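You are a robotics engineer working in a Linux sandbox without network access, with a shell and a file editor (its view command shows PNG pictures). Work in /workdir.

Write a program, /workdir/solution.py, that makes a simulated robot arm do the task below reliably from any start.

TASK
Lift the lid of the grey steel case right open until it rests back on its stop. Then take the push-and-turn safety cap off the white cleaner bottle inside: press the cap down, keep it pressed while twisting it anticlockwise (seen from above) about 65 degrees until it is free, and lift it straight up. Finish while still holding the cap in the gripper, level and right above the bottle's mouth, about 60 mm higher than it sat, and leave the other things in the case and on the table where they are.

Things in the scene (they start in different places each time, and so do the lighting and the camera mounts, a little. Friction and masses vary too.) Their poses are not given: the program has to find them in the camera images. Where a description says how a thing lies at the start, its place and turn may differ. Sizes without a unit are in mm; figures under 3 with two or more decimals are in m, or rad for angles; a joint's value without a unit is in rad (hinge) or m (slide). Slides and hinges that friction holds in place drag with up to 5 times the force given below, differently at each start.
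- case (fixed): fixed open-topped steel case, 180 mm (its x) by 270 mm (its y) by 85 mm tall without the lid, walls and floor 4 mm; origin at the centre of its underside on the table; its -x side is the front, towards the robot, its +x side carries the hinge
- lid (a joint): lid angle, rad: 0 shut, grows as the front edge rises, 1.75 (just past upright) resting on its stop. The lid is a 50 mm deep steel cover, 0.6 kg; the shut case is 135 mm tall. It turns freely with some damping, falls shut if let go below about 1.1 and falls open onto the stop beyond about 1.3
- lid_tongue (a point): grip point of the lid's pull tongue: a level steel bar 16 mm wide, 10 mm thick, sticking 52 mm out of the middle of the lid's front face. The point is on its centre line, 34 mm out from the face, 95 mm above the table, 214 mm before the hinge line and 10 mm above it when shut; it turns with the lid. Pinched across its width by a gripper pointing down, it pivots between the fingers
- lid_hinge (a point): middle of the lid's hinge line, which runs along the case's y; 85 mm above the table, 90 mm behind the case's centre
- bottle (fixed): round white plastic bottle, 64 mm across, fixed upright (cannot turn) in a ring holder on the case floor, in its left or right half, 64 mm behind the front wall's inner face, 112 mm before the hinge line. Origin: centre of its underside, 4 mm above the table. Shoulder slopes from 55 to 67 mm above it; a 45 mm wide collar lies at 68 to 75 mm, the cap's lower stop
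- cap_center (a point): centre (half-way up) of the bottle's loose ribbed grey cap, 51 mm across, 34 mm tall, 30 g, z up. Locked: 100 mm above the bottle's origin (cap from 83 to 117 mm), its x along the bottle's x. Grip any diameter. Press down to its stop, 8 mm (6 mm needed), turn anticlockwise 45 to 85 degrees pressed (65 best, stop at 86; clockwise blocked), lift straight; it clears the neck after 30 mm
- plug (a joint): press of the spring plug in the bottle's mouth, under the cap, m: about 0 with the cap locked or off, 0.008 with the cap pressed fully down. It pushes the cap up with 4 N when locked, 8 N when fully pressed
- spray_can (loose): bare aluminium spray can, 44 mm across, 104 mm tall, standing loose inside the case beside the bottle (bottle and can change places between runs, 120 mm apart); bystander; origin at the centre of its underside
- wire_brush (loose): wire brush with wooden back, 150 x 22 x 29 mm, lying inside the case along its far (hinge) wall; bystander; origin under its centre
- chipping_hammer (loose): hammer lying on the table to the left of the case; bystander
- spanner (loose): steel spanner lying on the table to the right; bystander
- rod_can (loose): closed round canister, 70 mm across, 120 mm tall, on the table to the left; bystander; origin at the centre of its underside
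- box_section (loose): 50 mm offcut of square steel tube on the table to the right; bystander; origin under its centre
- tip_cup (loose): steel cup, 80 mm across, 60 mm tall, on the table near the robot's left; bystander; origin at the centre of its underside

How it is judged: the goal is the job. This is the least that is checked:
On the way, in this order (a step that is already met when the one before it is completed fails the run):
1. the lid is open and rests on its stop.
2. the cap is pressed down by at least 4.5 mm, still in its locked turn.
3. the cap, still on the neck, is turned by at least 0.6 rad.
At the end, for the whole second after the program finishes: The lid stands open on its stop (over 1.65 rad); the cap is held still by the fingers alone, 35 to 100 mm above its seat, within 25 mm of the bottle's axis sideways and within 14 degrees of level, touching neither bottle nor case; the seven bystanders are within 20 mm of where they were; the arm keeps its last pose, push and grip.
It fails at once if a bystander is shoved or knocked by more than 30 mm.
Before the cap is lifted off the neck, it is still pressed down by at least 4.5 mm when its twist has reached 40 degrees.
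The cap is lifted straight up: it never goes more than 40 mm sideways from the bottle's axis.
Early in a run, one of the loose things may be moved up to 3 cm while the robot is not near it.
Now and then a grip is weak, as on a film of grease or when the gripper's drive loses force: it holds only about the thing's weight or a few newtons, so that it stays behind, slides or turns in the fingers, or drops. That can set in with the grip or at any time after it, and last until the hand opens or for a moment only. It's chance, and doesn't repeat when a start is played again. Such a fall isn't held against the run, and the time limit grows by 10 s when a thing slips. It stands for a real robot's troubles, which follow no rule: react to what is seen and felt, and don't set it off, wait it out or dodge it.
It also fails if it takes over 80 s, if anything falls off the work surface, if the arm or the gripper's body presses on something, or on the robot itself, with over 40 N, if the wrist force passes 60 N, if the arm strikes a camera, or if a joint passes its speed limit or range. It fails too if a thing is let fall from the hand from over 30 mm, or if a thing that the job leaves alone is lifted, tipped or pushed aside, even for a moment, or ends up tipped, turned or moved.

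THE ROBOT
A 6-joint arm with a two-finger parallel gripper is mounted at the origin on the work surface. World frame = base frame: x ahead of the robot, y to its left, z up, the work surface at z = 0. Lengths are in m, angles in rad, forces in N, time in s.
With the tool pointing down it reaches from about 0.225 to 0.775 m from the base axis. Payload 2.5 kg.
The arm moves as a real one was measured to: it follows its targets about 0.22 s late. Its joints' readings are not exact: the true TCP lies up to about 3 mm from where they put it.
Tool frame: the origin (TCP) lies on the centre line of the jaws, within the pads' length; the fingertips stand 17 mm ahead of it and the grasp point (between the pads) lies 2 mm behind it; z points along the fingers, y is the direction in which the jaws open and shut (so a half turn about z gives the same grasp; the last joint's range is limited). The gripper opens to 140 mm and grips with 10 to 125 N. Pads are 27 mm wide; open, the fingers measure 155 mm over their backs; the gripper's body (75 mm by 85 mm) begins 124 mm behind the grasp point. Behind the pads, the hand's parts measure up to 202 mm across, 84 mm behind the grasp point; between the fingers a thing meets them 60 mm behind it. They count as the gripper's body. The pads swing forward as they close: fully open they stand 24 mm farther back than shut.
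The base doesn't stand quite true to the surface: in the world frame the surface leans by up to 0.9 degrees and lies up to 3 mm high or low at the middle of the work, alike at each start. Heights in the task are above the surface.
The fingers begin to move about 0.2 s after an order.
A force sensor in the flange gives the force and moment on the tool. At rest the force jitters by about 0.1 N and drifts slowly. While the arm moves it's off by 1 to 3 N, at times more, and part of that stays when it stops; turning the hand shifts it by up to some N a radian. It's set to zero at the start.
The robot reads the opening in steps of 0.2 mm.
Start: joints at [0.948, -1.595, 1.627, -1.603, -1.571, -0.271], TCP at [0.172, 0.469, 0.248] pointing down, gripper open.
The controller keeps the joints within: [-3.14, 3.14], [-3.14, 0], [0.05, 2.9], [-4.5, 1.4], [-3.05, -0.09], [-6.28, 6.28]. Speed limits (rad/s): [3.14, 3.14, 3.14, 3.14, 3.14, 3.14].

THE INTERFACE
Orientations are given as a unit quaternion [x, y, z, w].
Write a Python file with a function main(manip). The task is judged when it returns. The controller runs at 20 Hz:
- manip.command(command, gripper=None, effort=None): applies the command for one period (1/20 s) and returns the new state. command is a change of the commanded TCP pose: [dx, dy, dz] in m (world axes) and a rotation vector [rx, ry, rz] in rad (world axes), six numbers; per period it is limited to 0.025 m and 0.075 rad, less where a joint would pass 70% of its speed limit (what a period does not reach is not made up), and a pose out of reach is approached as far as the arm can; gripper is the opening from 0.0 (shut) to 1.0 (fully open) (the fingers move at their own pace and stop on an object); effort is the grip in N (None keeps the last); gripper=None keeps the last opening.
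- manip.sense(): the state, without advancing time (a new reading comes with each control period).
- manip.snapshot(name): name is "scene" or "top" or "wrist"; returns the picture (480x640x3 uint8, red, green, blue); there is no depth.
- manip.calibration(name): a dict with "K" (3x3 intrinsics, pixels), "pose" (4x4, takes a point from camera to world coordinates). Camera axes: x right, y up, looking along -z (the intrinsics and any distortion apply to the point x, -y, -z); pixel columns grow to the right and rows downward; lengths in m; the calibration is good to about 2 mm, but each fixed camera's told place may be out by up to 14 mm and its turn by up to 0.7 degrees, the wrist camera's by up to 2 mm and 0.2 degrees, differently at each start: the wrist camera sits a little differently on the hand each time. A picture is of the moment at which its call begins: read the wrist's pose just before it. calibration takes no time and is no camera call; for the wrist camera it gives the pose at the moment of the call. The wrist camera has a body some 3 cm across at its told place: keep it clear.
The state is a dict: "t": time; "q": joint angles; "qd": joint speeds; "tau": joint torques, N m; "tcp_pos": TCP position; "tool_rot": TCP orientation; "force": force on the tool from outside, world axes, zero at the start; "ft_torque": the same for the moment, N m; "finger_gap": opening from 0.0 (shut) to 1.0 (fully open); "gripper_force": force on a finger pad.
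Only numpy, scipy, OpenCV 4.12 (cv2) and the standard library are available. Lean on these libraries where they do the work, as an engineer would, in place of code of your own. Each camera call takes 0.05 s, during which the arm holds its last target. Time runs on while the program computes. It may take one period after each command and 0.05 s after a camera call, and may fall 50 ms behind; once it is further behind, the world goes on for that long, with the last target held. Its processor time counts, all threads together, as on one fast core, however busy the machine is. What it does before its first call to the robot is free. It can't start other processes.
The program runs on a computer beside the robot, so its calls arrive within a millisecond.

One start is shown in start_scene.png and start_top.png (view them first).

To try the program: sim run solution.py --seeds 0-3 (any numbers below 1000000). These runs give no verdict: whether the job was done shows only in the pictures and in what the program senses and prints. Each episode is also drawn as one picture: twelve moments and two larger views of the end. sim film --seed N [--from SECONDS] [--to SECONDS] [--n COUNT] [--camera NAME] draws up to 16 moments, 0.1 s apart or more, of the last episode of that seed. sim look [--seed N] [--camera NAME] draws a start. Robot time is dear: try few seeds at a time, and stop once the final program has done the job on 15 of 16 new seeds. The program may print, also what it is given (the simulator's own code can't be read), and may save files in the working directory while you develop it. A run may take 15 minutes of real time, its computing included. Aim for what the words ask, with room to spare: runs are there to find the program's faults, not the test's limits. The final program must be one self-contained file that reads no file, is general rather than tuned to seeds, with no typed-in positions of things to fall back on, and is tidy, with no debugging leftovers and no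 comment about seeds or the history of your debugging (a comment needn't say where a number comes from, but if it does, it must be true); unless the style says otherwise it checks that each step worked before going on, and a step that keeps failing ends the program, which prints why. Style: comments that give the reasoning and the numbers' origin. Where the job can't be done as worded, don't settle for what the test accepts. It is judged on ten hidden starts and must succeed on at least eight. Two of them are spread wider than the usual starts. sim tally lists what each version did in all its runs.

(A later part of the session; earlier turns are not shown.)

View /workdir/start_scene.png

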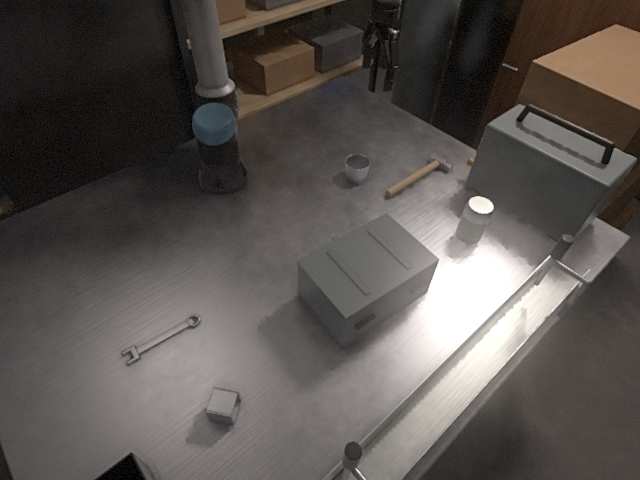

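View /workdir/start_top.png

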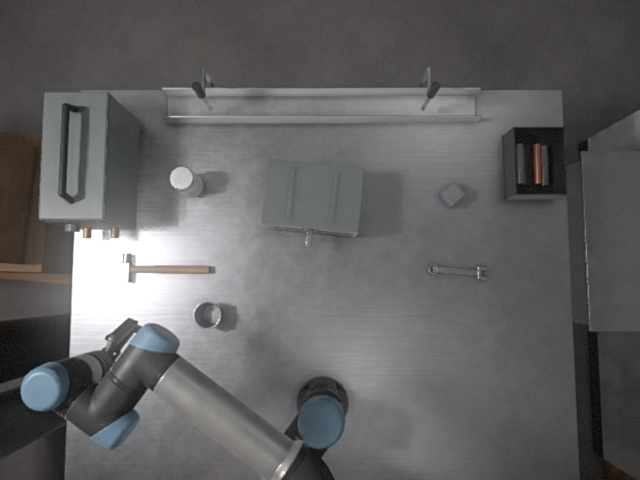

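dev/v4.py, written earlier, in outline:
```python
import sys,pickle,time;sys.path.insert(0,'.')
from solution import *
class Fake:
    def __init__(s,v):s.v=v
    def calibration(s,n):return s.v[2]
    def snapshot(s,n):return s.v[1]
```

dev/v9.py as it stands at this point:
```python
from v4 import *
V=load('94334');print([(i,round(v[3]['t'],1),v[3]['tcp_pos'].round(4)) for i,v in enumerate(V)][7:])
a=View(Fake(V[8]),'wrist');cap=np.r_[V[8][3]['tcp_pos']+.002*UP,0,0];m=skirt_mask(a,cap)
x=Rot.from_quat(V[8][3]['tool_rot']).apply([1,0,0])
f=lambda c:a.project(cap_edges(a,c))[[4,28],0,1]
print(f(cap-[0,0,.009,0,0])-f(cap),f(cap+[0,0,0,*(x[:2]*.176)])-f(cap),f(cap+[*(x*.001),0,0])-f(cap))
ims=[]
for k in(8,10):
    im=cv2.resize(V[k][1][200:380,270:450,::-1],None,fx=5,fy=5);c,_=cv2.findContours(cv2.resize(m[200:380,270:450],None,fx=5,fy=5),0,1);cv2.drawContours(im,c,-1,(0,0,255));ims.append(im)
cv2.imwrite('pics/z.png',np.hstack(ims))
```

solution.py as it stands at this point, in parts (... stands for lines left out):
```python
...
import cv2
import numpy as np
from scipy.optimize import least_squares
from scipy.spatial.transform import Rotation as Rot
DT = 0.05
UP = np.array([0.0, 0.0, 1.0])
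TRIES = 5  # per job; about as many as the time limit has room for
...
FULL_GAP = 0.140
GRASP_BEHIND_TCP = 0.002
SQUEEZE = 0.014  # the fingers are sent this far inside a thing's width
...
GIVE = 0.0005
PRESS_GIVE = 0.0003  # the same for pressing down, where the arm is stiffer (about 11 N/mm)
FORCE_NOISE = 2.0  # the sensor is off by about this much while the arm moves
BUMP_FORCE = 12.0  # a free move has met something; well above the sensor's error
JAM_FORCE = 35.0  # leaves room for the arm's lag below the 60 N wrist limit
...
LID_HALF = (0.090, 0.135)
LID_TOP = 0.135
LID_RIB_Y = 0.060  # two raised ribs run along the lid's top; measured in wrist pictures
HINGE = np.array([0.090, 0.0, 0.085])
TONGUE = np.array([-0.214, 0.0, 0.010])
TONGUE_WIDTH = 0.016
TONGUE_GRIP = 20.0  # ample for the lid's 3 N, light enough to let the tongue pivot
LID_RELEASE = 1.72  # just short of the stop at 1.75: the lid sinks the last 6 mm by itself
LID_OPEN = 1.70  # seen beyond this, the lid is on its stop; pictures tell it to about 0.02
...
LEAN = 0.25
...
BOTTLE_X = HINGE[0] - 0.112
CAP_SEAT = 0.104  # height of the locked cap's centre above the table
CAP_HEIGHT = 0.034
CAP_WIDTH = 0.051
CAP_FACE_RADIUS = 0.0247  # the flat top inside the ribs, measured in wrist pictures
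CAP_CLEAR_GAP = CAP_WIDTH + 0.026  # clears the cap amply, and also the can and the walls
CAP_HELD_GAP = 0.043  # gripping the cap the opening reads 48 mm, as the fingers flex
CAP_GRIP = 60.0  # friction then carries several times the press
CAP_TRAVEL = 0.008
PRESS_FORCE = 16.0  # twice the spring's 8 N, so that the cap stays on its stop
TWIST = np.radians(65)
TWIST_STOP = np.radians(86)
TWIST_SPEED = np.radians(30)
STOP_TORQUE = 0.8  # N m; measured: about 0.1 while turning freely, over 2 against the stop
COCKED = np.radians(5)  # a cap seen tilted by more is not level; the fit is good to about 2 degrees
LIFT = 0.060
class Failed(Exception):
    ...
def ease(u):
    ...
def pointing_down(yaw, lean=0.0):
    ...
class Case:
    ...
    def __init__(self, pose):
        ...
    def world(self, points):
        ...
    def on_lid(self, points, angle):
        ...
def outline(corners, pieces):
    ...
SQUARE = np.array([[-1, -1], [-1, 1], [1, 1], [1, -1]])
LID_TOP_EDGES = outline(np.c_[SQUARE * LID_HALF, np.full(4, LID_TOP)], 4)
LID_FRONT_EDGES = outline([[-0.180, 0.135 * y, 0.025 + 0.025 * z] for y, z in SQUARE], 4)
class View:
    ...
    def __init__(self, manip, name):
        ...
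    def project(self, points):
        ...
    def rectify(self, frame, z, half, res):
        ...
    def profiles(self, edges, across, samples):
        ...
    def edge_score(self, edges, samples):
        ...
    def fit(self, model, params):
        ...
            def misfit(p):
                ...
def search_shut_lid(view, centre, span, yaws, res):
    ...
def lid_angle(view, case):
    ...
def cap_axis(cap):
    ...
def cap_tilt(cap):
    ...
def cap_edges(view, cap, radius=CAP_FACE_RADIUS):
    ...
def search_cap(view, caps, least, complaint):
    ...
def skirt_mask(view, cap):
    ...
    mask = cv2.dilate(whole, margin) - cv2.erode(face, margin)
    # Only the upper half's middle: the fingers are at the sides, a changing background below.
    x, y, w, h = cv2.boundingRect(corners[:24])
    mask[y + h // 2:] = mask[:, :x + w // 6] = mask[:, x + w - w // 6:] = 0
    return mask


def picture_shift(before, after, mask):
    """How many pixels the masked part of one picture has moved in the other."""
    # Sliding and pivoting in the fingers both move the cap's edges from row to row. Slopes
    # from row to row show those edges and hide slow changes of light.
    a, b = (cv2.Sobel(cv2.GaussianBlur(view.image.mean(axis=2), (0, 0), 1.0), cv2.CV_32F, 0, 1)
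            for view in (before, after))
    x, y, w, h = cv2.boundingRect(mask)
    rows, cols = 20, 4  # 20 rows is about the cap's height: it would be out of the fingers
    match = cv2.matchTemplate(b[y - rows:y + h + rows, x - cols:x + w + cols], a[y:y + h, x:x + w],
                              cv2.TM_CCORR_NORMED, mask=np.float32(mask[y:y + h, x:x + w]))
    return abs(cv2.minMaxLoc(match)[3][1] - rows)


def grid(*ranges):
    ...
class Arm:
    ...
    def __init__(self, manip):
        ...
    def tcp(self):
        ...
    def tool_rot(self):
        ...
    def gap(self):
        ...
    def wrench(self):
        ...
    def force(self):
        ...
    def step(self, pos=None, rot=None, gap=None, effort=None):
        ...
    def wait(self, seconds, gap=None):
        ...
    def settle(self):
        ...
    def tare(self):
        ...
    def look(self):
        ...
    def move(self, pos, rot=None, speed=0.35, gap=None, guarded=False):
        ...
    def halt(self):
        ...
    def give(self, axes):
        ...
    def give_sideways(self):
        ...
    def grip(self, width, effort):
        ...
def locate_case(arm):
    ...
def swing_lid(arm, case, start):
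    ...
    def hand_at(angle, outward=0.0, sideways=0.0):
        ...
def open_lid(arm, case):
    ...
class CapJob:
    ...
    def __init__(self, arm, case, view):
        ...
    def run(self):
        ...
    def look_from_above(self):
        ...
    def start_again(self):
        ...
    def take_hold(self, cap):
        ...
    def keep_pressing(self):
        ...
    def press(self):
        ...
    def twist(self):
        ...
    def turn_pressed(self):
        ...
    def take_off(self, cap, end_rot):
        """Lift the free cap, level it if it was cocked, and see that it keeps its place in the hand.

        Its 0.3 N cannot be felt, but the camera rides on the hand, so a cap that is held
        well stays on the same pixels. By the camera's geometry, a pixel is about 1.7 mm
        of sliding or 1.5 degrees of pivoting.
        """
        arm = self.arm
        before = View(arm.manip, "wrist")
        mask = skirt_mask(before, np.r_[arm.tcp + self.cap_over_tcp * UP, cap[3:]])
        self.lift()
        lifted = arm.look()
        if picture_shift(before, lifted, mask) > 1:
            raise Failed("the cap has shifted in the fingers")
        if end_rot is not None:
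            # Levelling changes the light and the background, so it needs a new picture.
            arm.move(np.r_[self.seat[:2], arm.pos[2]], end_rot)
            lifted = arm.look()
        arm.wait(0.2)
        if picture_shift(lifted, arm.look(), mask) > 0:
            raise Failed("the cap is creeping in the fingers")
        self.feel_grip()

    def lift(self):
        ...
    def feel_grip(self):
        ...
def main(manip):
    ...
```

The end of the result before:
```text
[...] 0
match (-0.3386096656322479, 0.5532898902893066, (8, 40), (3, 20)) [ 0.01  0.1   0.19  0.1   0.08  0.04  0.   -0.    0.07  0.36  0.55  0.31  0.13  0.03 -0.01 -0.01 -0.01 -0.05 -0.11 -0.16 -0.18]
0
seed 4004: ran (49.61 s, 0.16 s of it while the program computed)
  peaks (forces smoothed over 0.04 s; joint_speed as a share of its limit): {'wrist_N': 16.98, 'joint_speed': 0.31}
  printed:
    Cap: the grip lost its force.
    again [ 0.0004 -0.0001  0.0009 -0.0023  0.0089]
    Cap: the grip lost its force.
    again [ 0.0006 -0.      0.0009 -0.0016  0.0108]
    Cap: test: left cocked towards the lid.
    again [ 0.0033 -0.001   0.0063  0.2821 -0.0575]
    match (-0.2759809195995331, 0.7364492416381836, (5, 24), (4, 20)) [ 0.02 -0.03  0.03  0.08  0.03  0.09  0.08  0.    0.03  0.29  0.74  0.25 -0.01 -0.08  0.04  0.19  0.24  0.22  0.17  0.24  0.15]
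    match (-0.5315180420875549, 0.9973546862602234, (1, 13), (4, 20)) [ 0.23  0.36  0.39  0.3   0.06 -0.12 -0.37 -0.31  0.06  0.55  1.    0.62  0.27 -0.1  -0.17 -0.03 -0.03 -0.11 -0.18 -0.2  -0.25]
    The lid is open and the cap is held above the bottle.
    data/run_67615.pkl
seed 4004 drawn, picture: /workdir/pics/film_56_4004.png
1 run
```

```bash
cd /workdir; python3 -c "import ast;ast.parse(open('solution.py').read())"; sim run solution.py --seeds 5000-5007 | grep -v "drawn\|printed"; sim tally | tail -1
```

```text
seed 5000: ran (29.6 s)
  peaks (forces smoothed over 0.04 s; joint_speed as a share of its limit): {'wrist_N': 18.96, 'joint_speed': 0.33}
    The lid is open and the cap is held above the bottle.
seed 5001: ran (33.55 s, 0.05 s of it while the program computed)
  peaks (forces smoothed over 0.04 s; joint_speed as a share of its limit): {'wrist_N': 16.78, 'joint_speed': 0.32}
    Cap: the grip lost its force.
    The lid is open and the cap is held above the bottle.
seed 5002: ran (29.45 s)
  peaks (forces smoothed over 0.04 s; joint_speed as a share of its limit): {'wrist_N': 16.36, 'joint_speed': 0.33}
    The lid is open and the cap is held above the bottle.
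seed 5003: ran (35.1 s)
  peaks (forces smoothed over 0.04 s; joint_speed as a share of its limit): {'wrist_N': 17.94, 'joint_speed': 0.34}
    Cap: the grip lost its force.
    The lid is open and the cap is held above the bottle.
seed 5004: ran (29.4 s)
  peaks (forces smoothed over 0.04 s; joint_speed as a share of its limit): {'wrist_N': 16.27, 'joint_speed': 0.32}
    The lid is open and the cap is held above the bottle.
seed 5005: ran (29.7 s)
  peaks (forces smoothed over 0.04 s; joint_speed as a share of its limit): {'wrist_N': 15.83, 'joint_speed': 0.33}
    The lid is open and the cap is held above the bottle.
seed 5006: ran (29.45 s)
  peaks (forces smoothed over 0.04 s; joint_speed as a share of its limit): {'wrist_N': 17.89, 'joint_speed': 0.33}
    The lid is open and the cap is held above the bottle.
seed 5007: ran (29.6 s)
  peaks (forces smoothed over 0.04 s; joint_speed as a share of its limit): {'wrist_N': 21.87, 'joint_speed': 0.33}
    The lid is open and the cap is held above the bottle.
8 run
version 20, solution.py as it stands: 8 runs, on seeds 5000-5007; peak wrist force 22 N, highest fall 0 mm, largest shift of a thing to be left alone 0 mm
```

```bash
cd /workdir; sim run solution.py --seeds 5008-5015 | grep -v "drawn\|printed"; sim tally | tail -1; python3 - <<'E'
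import cv2,glob,numpy as np
ims=[]
for s in range(5000,5016):
    im=cv2.imread(glob.glob(f'pics/film_*_{s}.png')[0]);ims.append(cv2.putText(np.hstack([cv2.resize(im[675:,:600],(300,225)),im[:225,:300][:,60:260],im[450:675,900:][:,60:260]]),str(s),(230,215),0,.7,(0,255,255),2))
cv2.imwrite('pics/z.png',np.vstack([np.hstack(ims[i:i+2]) for i in range(0,16,2)]))
E
grep -n "DBG\|seed\|open(" solution.py; sed -n '/^class CapJob/,$p' solution.py | sed -n 22,62p
```

View /workdir/pics/z.png

```text
seed 5008: ran (29.15 s)
  peaks (forces smoothed over 0.04 s; joint_speed as a share of its limit): {'wrist_N': 16.23, 'joint_speed': 0.31}
    The lid is open and the cap is held above the bottle.
seed 5009: ran (29.15 s, 0.05 s of it while the program computed)
  peaks (forces smoothed over 0.04 s; joint_speed as a share of its limit): {'wrist_N': 16.53, 'joint_speed': 0.32}
    The lid is open and the cap is held above the bottle.
seed 5010: ran (29.65 s)
  peaks (forces smoothed over 0.04 s; joint_speed as a share of its limit): {'wrist_N': 18.35, 'joint_speed': 0.34}
    The lid is open and the cap is held above the bottle.
seed 5011: ran (29.55 s)
  peaks (forces smoothed over 0.04 s; joint_speed as a share of its limit): {'wrist_N': 18.5, 'joint_speed': 0.33}
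    The lid is open and the cap is held above the bottle.
seed 5012: ran (28.95 s)
  peaks (forces smoothed over 0.04 s; joint_speed as a share of its limit): {'wrist_N': 17.19, 'joint_speed': 0.32}
    The lid is open and the cap is held above the bottle.
seed 5013: ran (63.65 s, 0.35 s of it while the program computed)
  peaks (forces smoothed over 0.04 s; joint_speed as a share of its limit): {'wrist_N': 17.45, 'joint_speed': 0.33}
    Cap: the cap has shifted in the fingers.
    Cap: the cap has shifted in the fingers.
    Cap: the grip lost its force.
    Cap: the cap has shifted in the fingers.
    Cap: the grip lost its force.
    Giving up: the cap would not come off in 5 tries: the grip lost its force.
seed 5014: ran (36.65 s)
  peaks (forces smoothed over 0.04 s; joint_speed as a share of its limit): {'wrist_N': 17.32, 'joint_speed': 0.32}
    Cap: the fingers slid down the cap instead of pressing it.
    The lid is open and the cap is held above the bottle.
seed 5015: ran (29.7 s)
  peaks (forces smoothed over 0.04 s; joint_speed as a share of its limit): {'wrist_N': 16.56, 'joint_speed': 0.35}
    The lid is open and the cap is held above the bottle.
8 run
version 20, solution.py as it stands: 16 runs, on seeds 5000-5015; peak wrist force 22 N, highest fall 1 mm, largest shift of a thing to be left alone 0 mm
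                           "the cap does not show from close by")
        xy = view.fit(lambda p: cap_edges(view, np.r_[p, rough[2:]]), rough[:2])
        self.seat = np.r_[xy, rough[2:]]  # pose of the locked cap

    def run(self):
        for attempt in range(TRIES):
            cap = self.start_again() if attempt else self.seat
            try:
                end_rot = self.take_hold(cap)
                # A cocked cap is free already, and so is one that was turned all the way before.
                if end_rot is None and abs(self.turned - TWIST) > np.radians(5):
                    self.press()
                    self.twist()
                self.take_off(cap, end_rot)
                return
            except Failed as failure:
                trouble = str(failure)
                print(f"Cap: {trouble}.")
        raise Failed(f"the cap would not come off in {TRIES} tries: {trouble}")

    def look_from_above(self):
        """A picture from right over the bottle, the fingertips some 30 mm above the cap."""
        self.arm.move(self.seat[:3] + 0.062 * UP, self.start_rot, speed=0.25, gap=CAP_CLEAR_GAP)
        return self.arm.look()

    def start_again(self):
        """Set the cap back on the neck if it is still in the hand, let go and see how it sits."""
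        arm = self.arm
        if self.grip_height is not None:
            if arm.pos[2] > self.grip_height + LIFT / 2:
                arm.tare()  # clear of the neck: no leftover offset may pass for a touch
            while arm.gap > CAP_HELD_GAP and arm.pos[2] > self.grip_height:
                arm.step(arm.pos + arm.give_sideways() - 0.025 * DT * UP)
                if arm.force[2] > 3.0:  # it has come to rest
                    arm.halt()
                    break
        self.grip_height = None
        arm.wait(0.5, gap=CAP_CLEAR_GAP)
        view = self.look_from_above()
        # Part-turned, the cap stays low. Free, it may rest anywhere up the 30 mm neck, and
        # may have rocked over about the middle of its lower edge by some 30 degrees.
```

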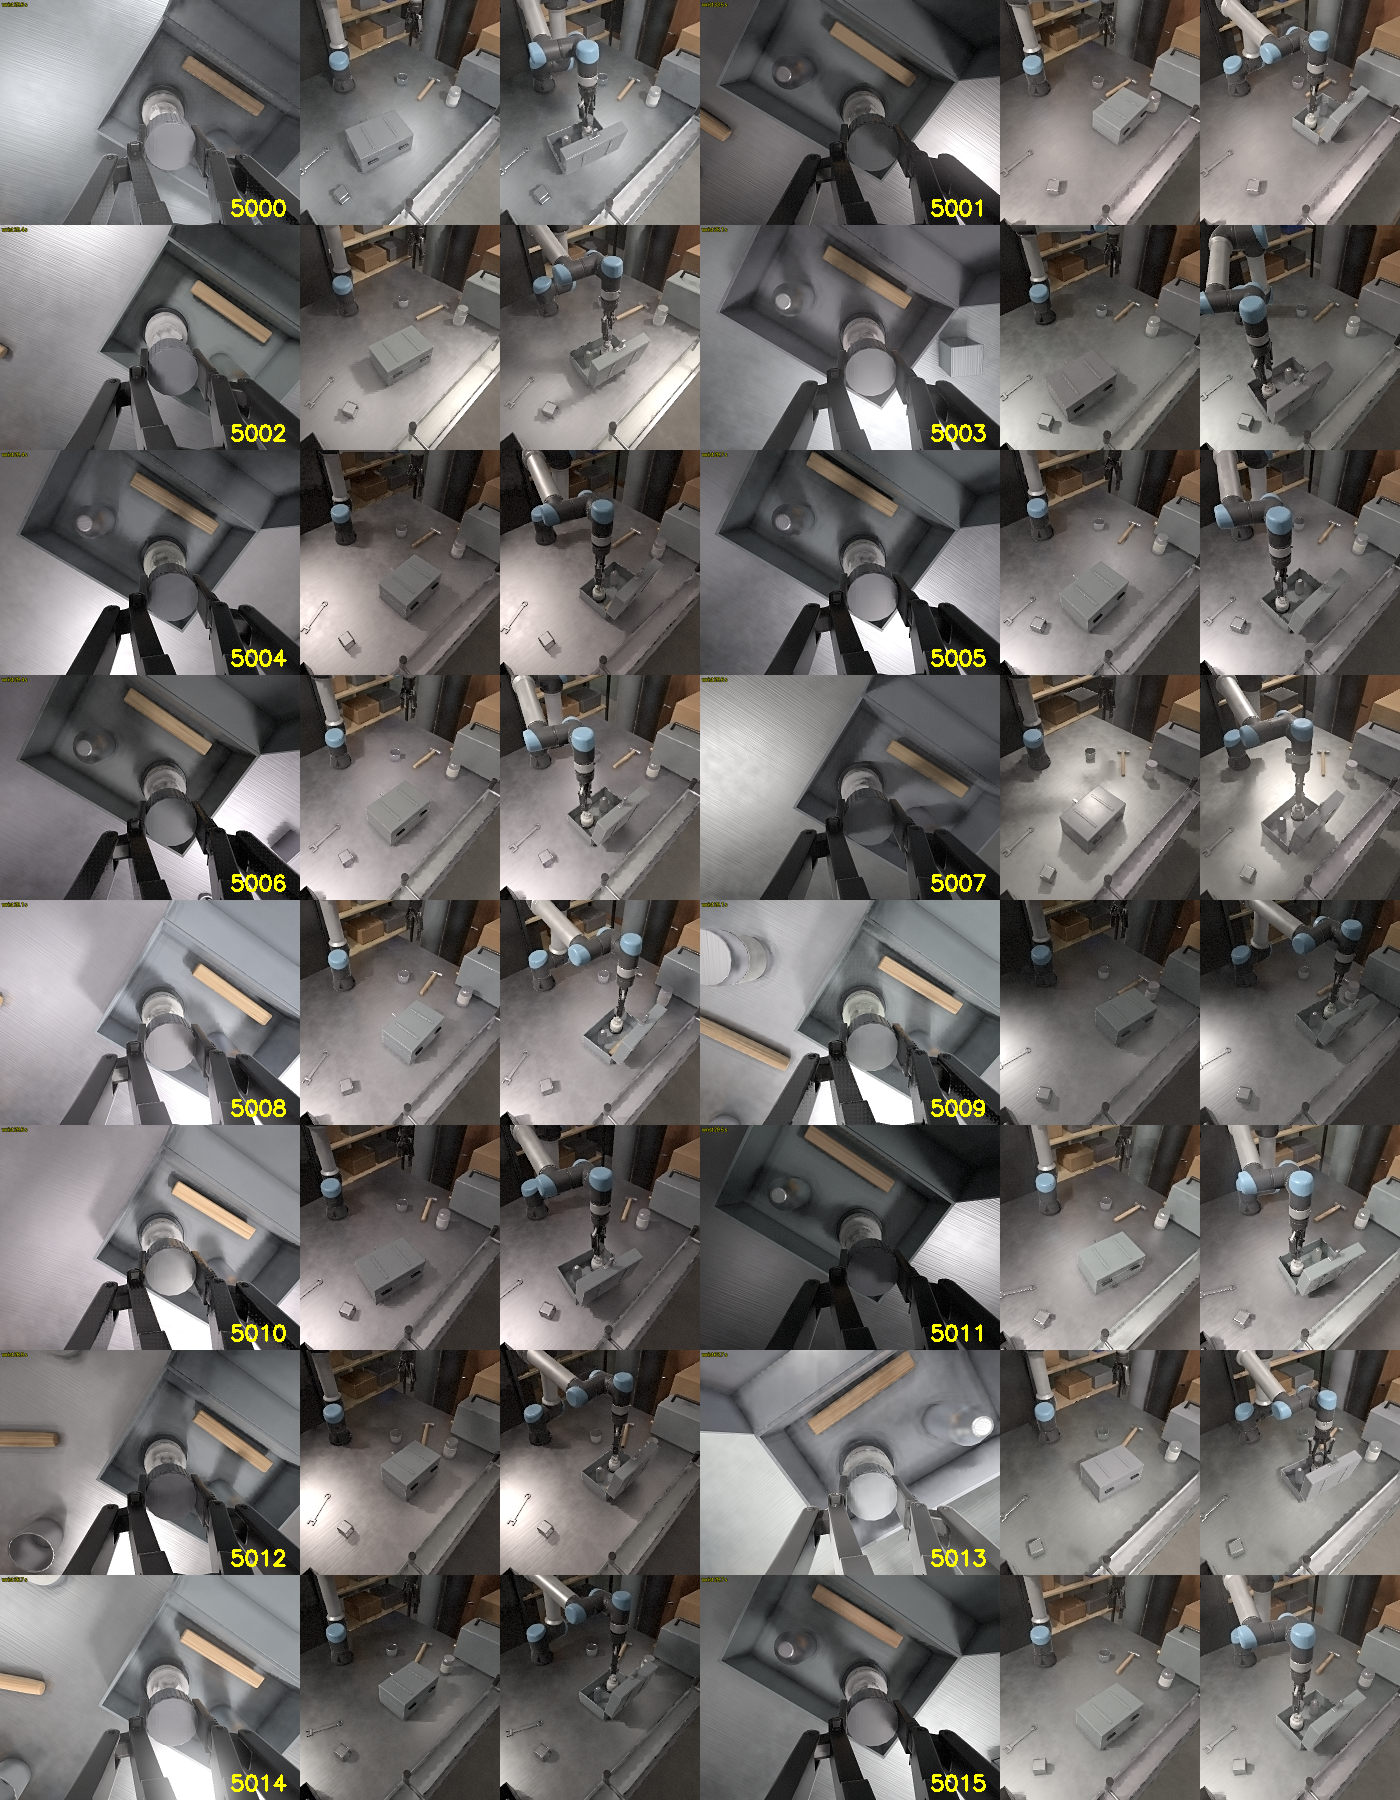

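```bash
cd /workdir; cat dev/sol_dbg.py dev/rec.py > dev/t.py; sed -i 's/^TRIES = 5/TRIES = 2/' dev/t.py; f=$(sim film --seed 5013 --from 24 --to 39 --n 16 --camera wrist | awk '{print $2}'); python3 -c "
import cv2
cv2.imwrite('pics/z.png',cv2.resize(cv2.imread('$f'),None,fx=1.5,fy=1.5))"; sim run dev/t.py --seeds 5013
```

View /workdir/pics/z.png

```text
seed 5013: ran (40.21 s, 0.11 s of it while the program computed)
  peaks (forces smoothed over 0.04 s; joint_speed as a share of its limit): {'wrist_N': 17.47, 'joint_speed': 0.33}
  printed:
    match (-0.2444092482328415, 0.19518567621707916, (8, 40), (4, 7)) [ 0.07  0.12  0.08  0.17  0.17  0.   -0.12 -0.14 -0.07  0.04  0.16  0.04  0.04  0.11  0.06 -0.   -0.03 -0.07 -0.06  0.01 -0.12]
    Cap: the cap has shifted in the fingers.
    again [0.     0.0016 0.0007 0.0052 0.0026]
    match (-0.268436998128891, 0.17063148319721222, (8, 40), (0, 0)) [ 0.17  0.1   0.01  0.    0.06  0.1   0.11  0.1   0.04  0.04  0.08  0.08  0.03  0.    0.02 -0.01 -0.02 -0.07 -0.14 -0.13 -0.13]
    Cap: the cap has shifted in the fingers.
    Giving up: the cap would not come off in 2 tries: the cap has shifted in the fingers.
    data/run_19949.pkl
seed 5013 drawn, picture: /workdir/pics/film_73_5013.png
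1 run
```

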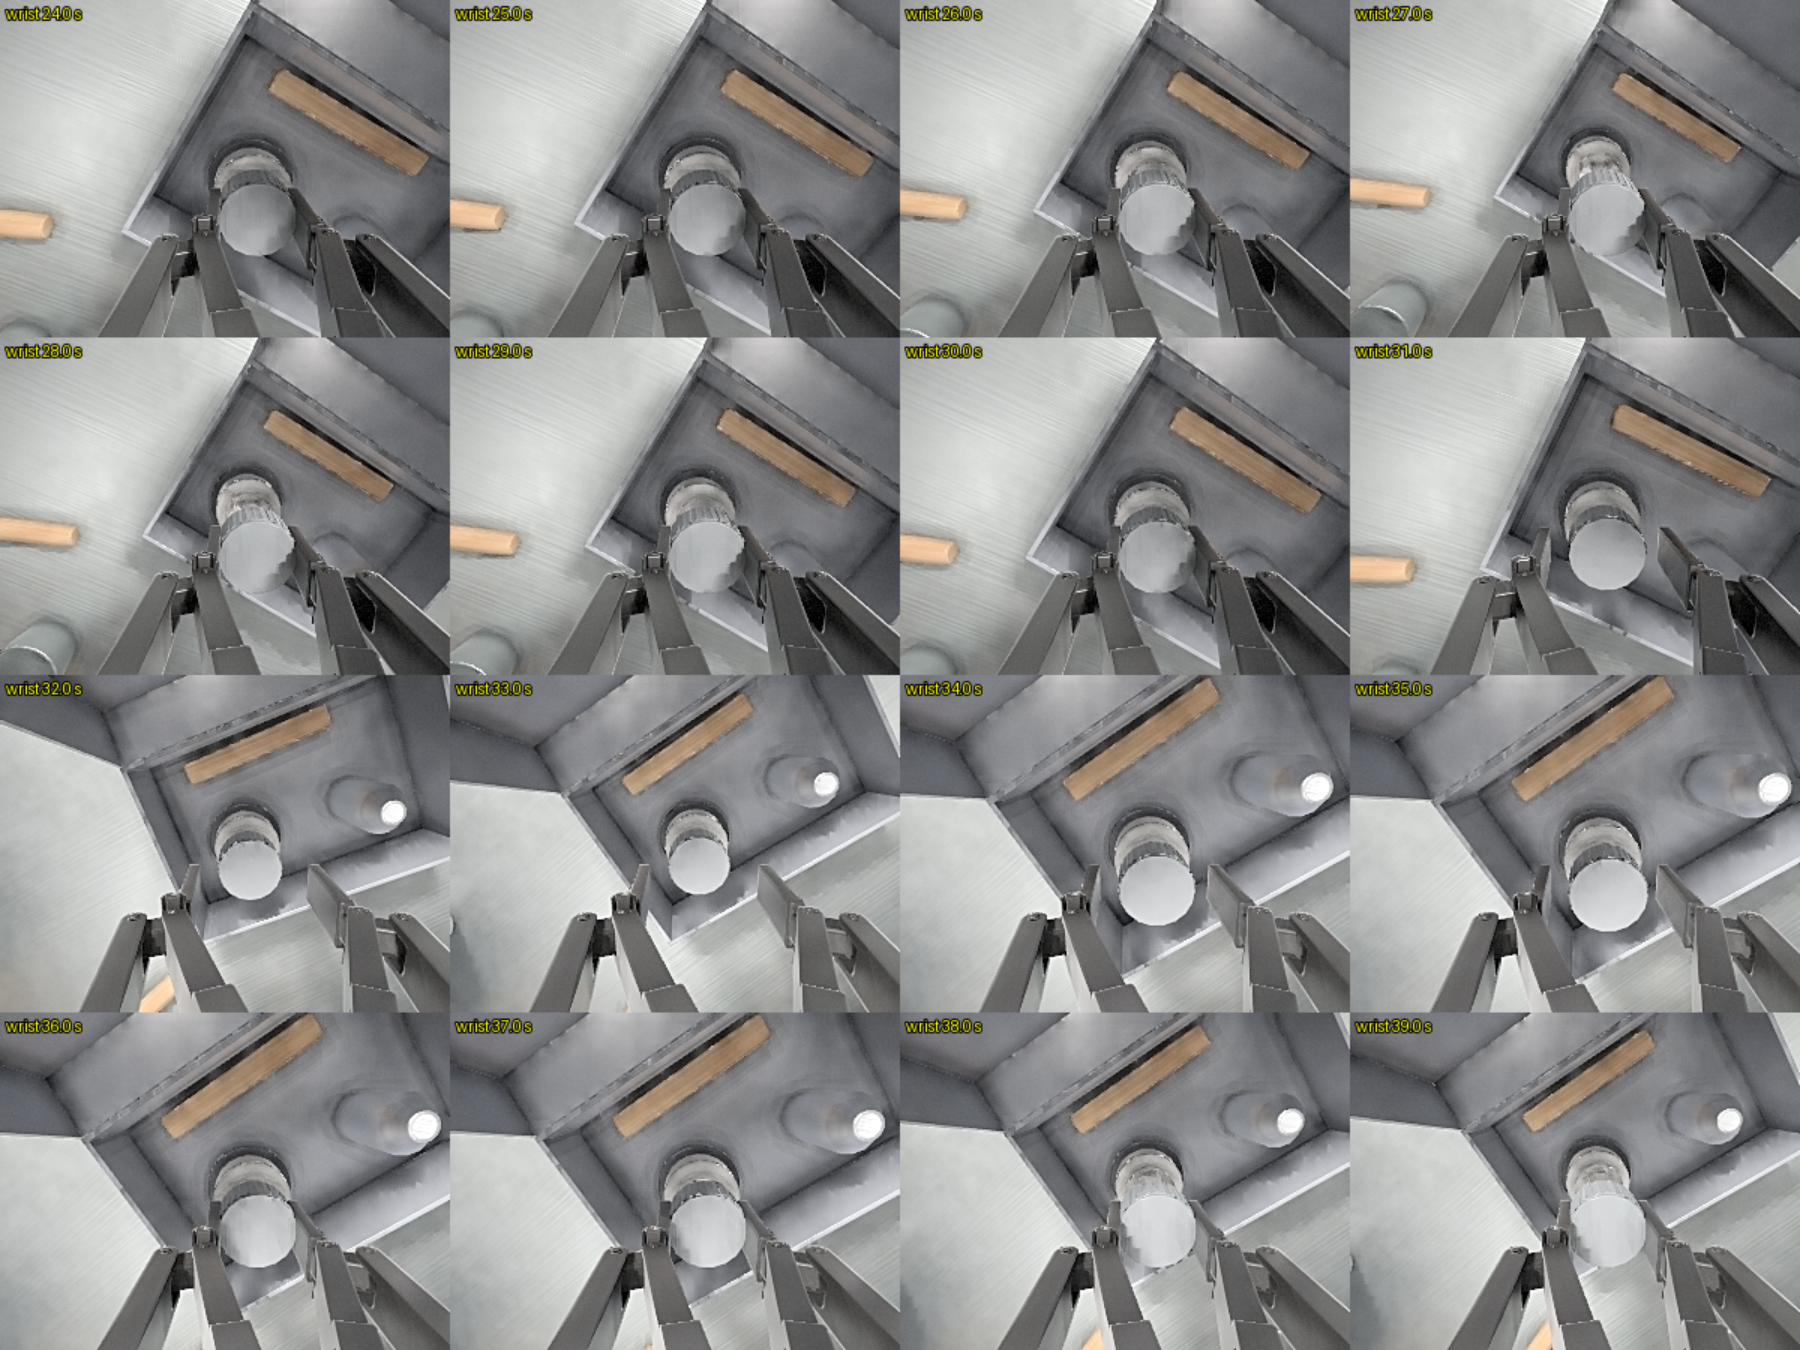

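```bash
cd /workdir; cat > dev/v10.py <<'E'
from v4 import *
import glob
np.set_printoptions(precision=2,linewidth=250,suppress=True)
def feats(v,kind):
    g=cv2.GaussianBlur(v.image.mean(2),(0,0),1.)
    d=cv2.Sobel(g,cv2.CV_32F,0,1,scale=1/8)
    if kind=='signed':return d
    d=np.abs(d);d=d/(d+.03)
    return d-cv2.blur(d,(1,13))
def match(a,b,mask):
    x,y,w,h=cv2.boundingRect(mask)
    return cv2.matchTemplate(b[y-20:y+h+20,x-4:x+w+4],a[y:y+h,x:x+w],cv2.TM_CCORR_NORMED,mask=np.float32(mask[y:y+h,x:x+w])).max(1)
ims=[]
for fn in sorted(glob.glob('data/run_*.pkl')):
    V=pickle.load(open(fn,'rb'))[0]
    H=[k for k,v in enumerate(V) if v[0]=='wrist' and .31<v[3]['finger_gap']<.37 and v[3]['gripper_force']>30]
    for k,k2 in zip(H,H[1:]):
        if k2==k+1 and V[k2][3]['tcp_pos'][2]-V[k][3]['tcp_pos'][2]>.04:
            a,b=View(Fake(V[k]),'wrist'),View(Fake(V[k2]),'wrist');m=skirt_mask(a,np.r_[V[k][3]['tcp_pos']+.002*UP,0,0]);o=[]
            for kind in('signed','abs'):
                s=match(feats(a,kind),feats(b,kind),m);o.append('%s at %3d best %.2f zero %.2f other %.2f'%(kind,s.argmax()-20,s.max(),s[19:22].max(),np.r_[s[:17],s[24:]].max()))
            print(fn[9:14],k,o)
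            if '19949' in fn: ims.append(np.hstack([cv2.resize(V[j][1][200:380,270:450,::-1],None,fx=4,fy=4) for j in(k,k2)]))
cv2.imwrite('pics/z.png',np.vstack(ims))
E
python3 dev/v10.py
```

View /workdir/pics/z.png

```text
02119 4 ['signed at   0 best 0.53 zero 0.53 other 0.26', 'abs at   0 best 0.32 zero 0.32 other 0.22']
19949 9 ['signed at -13 best 0.20 zero 0.15 other 0.20', 'abs at   0 best 0.34 zero 0.34 other 0.20']
19949 15 ['signed at -20 best 0.17 zero 0.12 other 0.17', 'abs at  -1 best 0.50 zero 0.50 other 0.20']
34148 9 ['signed at   0 best 0.84 zero 0.84 other 0.13', 'abs at   0 best 0.65 zero 0.65 other 0.10']
67301 17 ['signed at   0 best 0.94 zero 0.94 other 0.18', 'abs at   0 best 0.80 zero 0.80 other 0.22']
67615 17 ['signed at   0 best 0.70 zero 0.70 other 0.14', 'abs at   0 best 0.43 zero 0.43 other 0.12']
74360 4 ['signed at   0 best 0.55 zero 0.55 other 0.19', 'abs at   0 best 0.51 zero 0.51 other 0.20']
94334 9 ['signed at  -2 best 0.75 zero 0.68 other 0.42', 'abs at  -2 best 0.53 zero 0.49 other 0.28']
```

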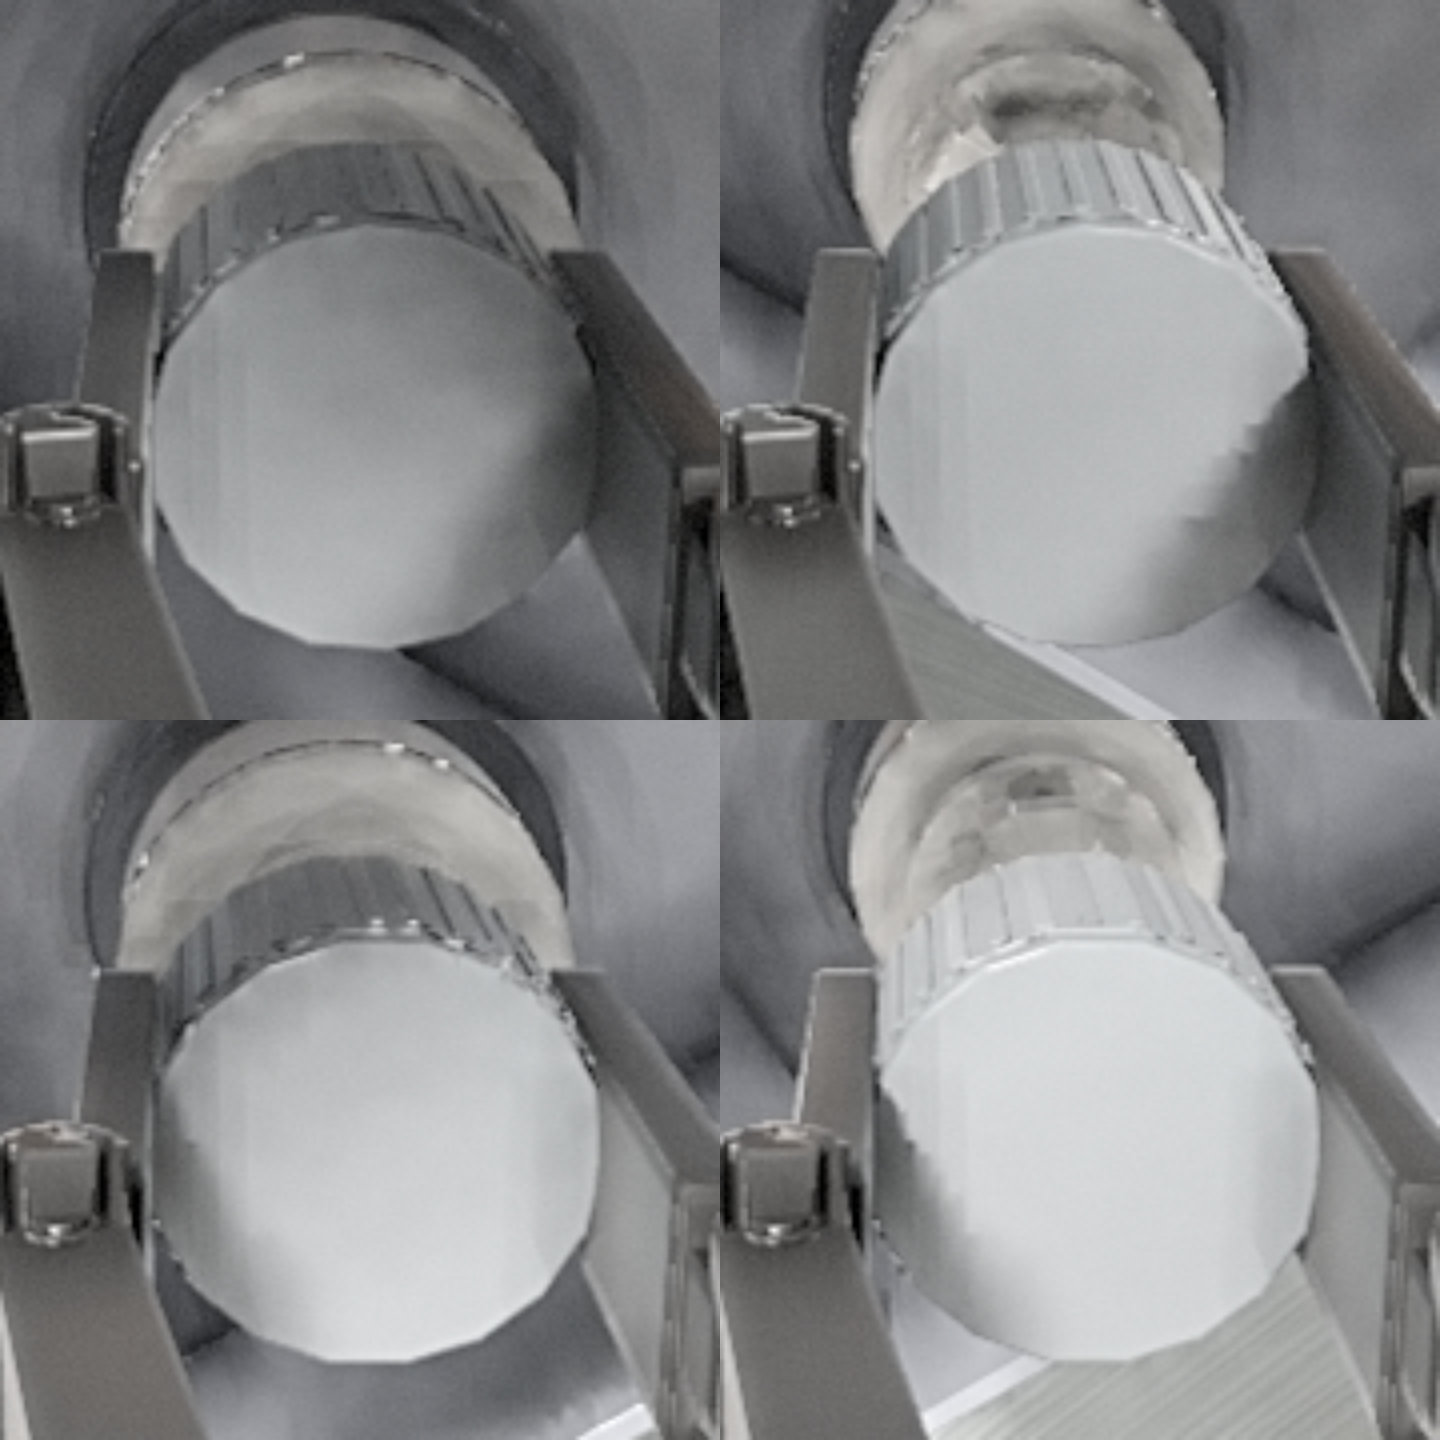

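```bash
cd /workdir; python3 - <<'E'
s=open('solution.py').read()
def rep(a,b):
    global s
    assert s.count(a)==1,a
    s=s.replace(a,b)
a=s.index('def picture_shift');b=s.index('def grid(')
s=s[:a]+'''def has_moved(before, after, mask, allowed):
    """Whether the masked part of one picture shows more than `allowed` rows away in the other."""
    # Sliding and pivoting in the fingers both move the cap's edges from row to row. Only an
    # edge's strength counts, not its sign: a cap rising out of shadow turns from dark to bright.
    maps = []
    for view in (before, after):
        grey = cv2.GaussianBlur(view.image.mean(axis=2), (0, 0), 1.0)
        slope = np.abs(cv2.Sobel(grey, cv2.CV_32F, 0, 1, scale=1 / 8))
        strength = slope / (slope + 0.03)
        maps.append(strength - cv2.blur(strength, (1, 13)))
    x, y, w, h = cv2.boundingRect(mask)
    rows, cols = 20, 4  # 20 rows is about the cap's height: it would be out of the fingers
    match = cv2.matchTemplate(maps[1][y - rows:y + h + rows, x - cols:x + w + cols],
                              maps[0][y:y + h, x:x + w], cv2.TM_CCORR_NORMED,
                              mask=np.float32(mask[y:y + h, x:x + w]))
    # Chance matches differ by a few hundredths, so a move must win by more than that.
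    return match.max() > match[rows - allowed:rows + allowed + 1].max() + 0.05


'''+s[b:]
rep("if picture_shift(before, lifted, mask) > 1:","if has_moved(before, lifted, mask, allowed=2):")
rep("if picture_shift(lifted, arm.look(), mask) > 0:","if has_moved(lifted, arm.look(), mask, allowed=0):")
open('solution.py','w').write(s)
open('dev/sol_dbg.py','w').write(s.replace("    return match.max() >",'    print("match",match.max(1).argmax()-rows,match.max(),match[rows-allowed:rows+allowed+1].max())\n    return match.max() >'))
E
cat dev/sol_dbg.py dev/rec.py - > dev/t.py <<'E'
_l=CapJob.lift;_n=[0]
def _lift(s):
    _n[0]+=1
    if _n[0]==1:
        a=s.arm;a.move(a.pos+.0095*UP);a.wait(.4,gap=.053);a.move(a.pos+.015*UP);a.grip(CAP_WIDTH,CAP_GRIP);print('emulated 15 mm slide')
    _l(s)
CapJob.lift=_lift
E
sim run dev/t.py --seeds 5013; sim tally | tail -1
```

```text
seed 5013: ran (41.85 s, 0.1 s of it while the program computed)
  peaks (forces smoothed over 0.04 s; joint_speed as a share of its limit): {'wrist_N': 17.47, 'joint_speed': 0.33}
  printed:
    emulated 15 mm slide
    match -8 0.21873412 0.05828109
    Cap: the cap has shifted in the fingers.
    match 0 0.4588092 0.4588092
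    match 0 0.99010444 0.99010444
    The lid is open and the cap is held above the bottle.
    data/run_19949.pkl
seed 5013 drawn, picture: /workdir/pics/film_74_5013.png
1 run
The program as it stands hasn't run.
```

```bash
cd /workdir; sim run solution.py --seeds 6000-6007 | grep -v "drawn\|printed"; sim tally | tail -1
```

```text
seed 6000: ran (28.95 s)
  peaks (forces smoothed over 0.04 s; joint_speed as a share of its limit): {'wrist_N': 17.21, 'joint_speed': 0.31}
    The lid is open and the cap is held above the bottle.
seed 6001: ran (29.1 s)
  peaks (forces smoothed over 0.04 s; joint_speed as a share of its limit): {'wrist_N': 17.28, 'joint_speed': 0.33}
    The lid is open and the cap is held above the bottle.
seed 6002: ran (29.25 s, 0.05 s of it while the program computed)
  peaks (forces smoothed over 0.04 s; joint_speed as a share of its limit): {'wrist_N': 17.31, 'joint_speed': 0.35}
    The lid is open and the cap is held above the bottle.
seed 6003: ran (29.6 s, 0.05 s of it while the program computed)
  peaks (forces smoothed over 0.04 s; joint_speed as a share of its limit): {'wrist_N': 16.63, 'joint_speed': 0.33}
    The lid is open and the cap is held above the bottle.
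seed 6004: ran (29.65 s, 0.05 s of it while the program computed)
  peaks (forces smoothed over 0.04 s; joint_speed as a share of its limit): {'wrist_N': 16.58, 'joint_speed': 0.31}
    The lid is open and the cap is held above the bottle.
seed 6005: ran (29.7 s)
  peaks (forces smoothed over 0.04 s; joint_speed as a share of its limit): {'wrist_N': 16.38, 'joint_speed': 0.34}
    The lid is open and the cap is held above the bottle.
seed 6006: ran (29.35 s)
  peaks (forces smoothed over 0.04 s; joint_speed as a share of its limit): {'wrist_N': 16.81, 'joint_speed': 0.34}
    The lid is open and the cap is held above the bottle.
seed 6007: ran (34.3 s)
  peaks (forces smoothed over 0.04 s; joint_speed as a share of its limit): {'wrist_N': 17.2, 'joint_speed': 0.32}
    Cap: the grip lost its force.
    The lid is open and the cap is held above the bottle.
8 run
version 23, solution.py as it stands: 8 runs, on seeds 6000-6007; peak wrist force 17 N, highest fall 0 mm, largest shift of a thing to be left alone 0 mm
```

```bash
cd /workdir; sim run solution.py --seeds 6008-6015 | grep -v "drawn\|printed"; sim tally | tail -1; python3 - <<'E'
import cv2,glob,numpy as np
ims=[]
for s in range(6000,6016):
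    im=cv2.imread(glob.glob(f'pics/film_*_{s}.png')[0]);ims.append(cv2.putText(np.hstack([cv2.resize(im[675:,:600],(300,225)),im[:225,:300][:,60:260],im[450:675,900:][:,60:260]]),str(s),(230,215),0,.7,(0,255,255),2))
cv2.imwrite('pics/z.png',np.vstack([np.hstack(ims[i:i+2]) for i in range(0,16,2)]))
E
grep -n "DBG\|seed\|open(\|picture_shift" solution.py; wc -l solution.py
```

View /workdir/pics/z.png

```text
seed 6008: ran (29.8 s)
  peaks (forces smoothed over 0.04 s; joint_speed as a share of its limit): {'wrist_N': 16.75, 'joint_speed': 0.33}
    The lid is open and the cap is held above the bottle.
seed 6009: ran (29.45 s)
  peaks (forces smoothed over 0.04 s; joint_speed as a share of its limit): {'wrist_N': 15.89, 'joint_speed': 0.34}
    The lid is open and the cap is held above the bottle.
seed 6010: ran (29.25 s)
  peaks (forces smoothed over 0.04 s; joint_speed as a share of its limit): {'wrist_N': 16.55, 'joint_speed': 0.32}
    The lid is open and the cap is held above the bottle.
seed 6011: ran (29.4 s)
  peaks (forces smoothed over 0.04 s; joint_speed as a share of its limit): {'wrist_N': 17.62, 'joint_speed': 0.31}
    The lid is open and the cap is held above the bottle.
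seed 6012: ran (29.7 s)
  peaks (forces smoothed over 0.04 s; joint_speed as a share of its limit): {'wrist_N': 16.25, 'joint_speed': 0.35}
    The lid is open and the cap is held above the bottle.
seed 6013: ran (29.1 s)
  peaks (forces smoothed over 0.04 s; joint_speed as a share of its limit): {'wrist_N': 17.31, 'joint_speed': 0.33}
    The lid is open and the cap is held above the bottle.
seed 6014: ran (29.1 s)
  peaks (forces smoothed over 0.04 s; joint_speed as a share of its limit): {'wrist_N': 16.56, 'joint_speed': 0.32}
    The lid is open and the cap is held above the bottle.
seed 6015: ran (29.15 s)
  peaks (forces smoothed over 0.04 s; joint_speed as a share of its limit): {'wrist_N': 16.64, 'joint_speed': 0.32}
    The lid is open and the cap is held above the bottle.
8 run
version 23, solution.py as it stands: 16 runs, on seeds 6000-6015; peak wrist force 18 N, highest fall 0 mm, largest shift of a thing to be left alone 0 mm
669 solution.py
```

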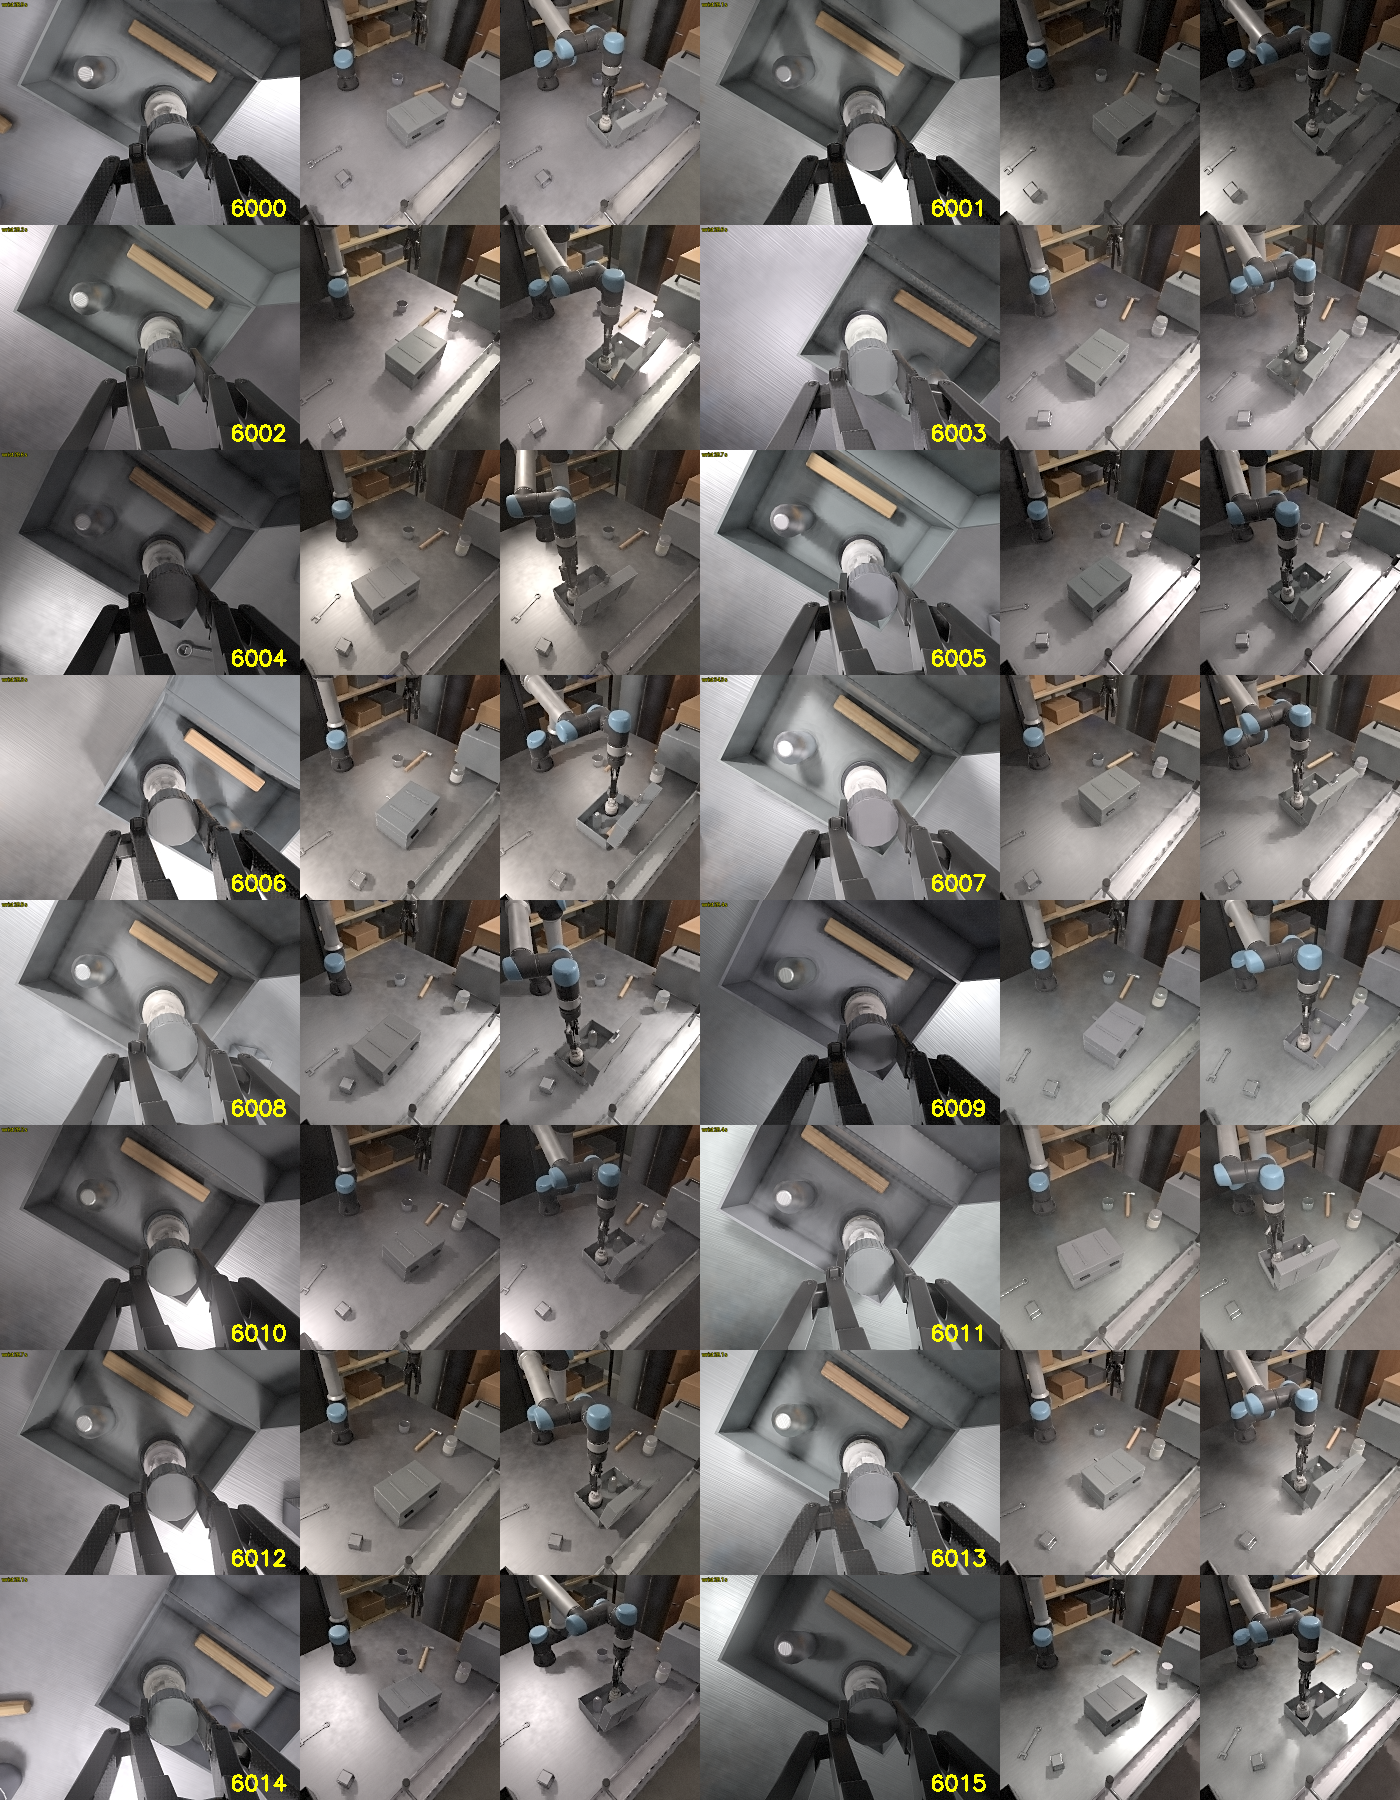

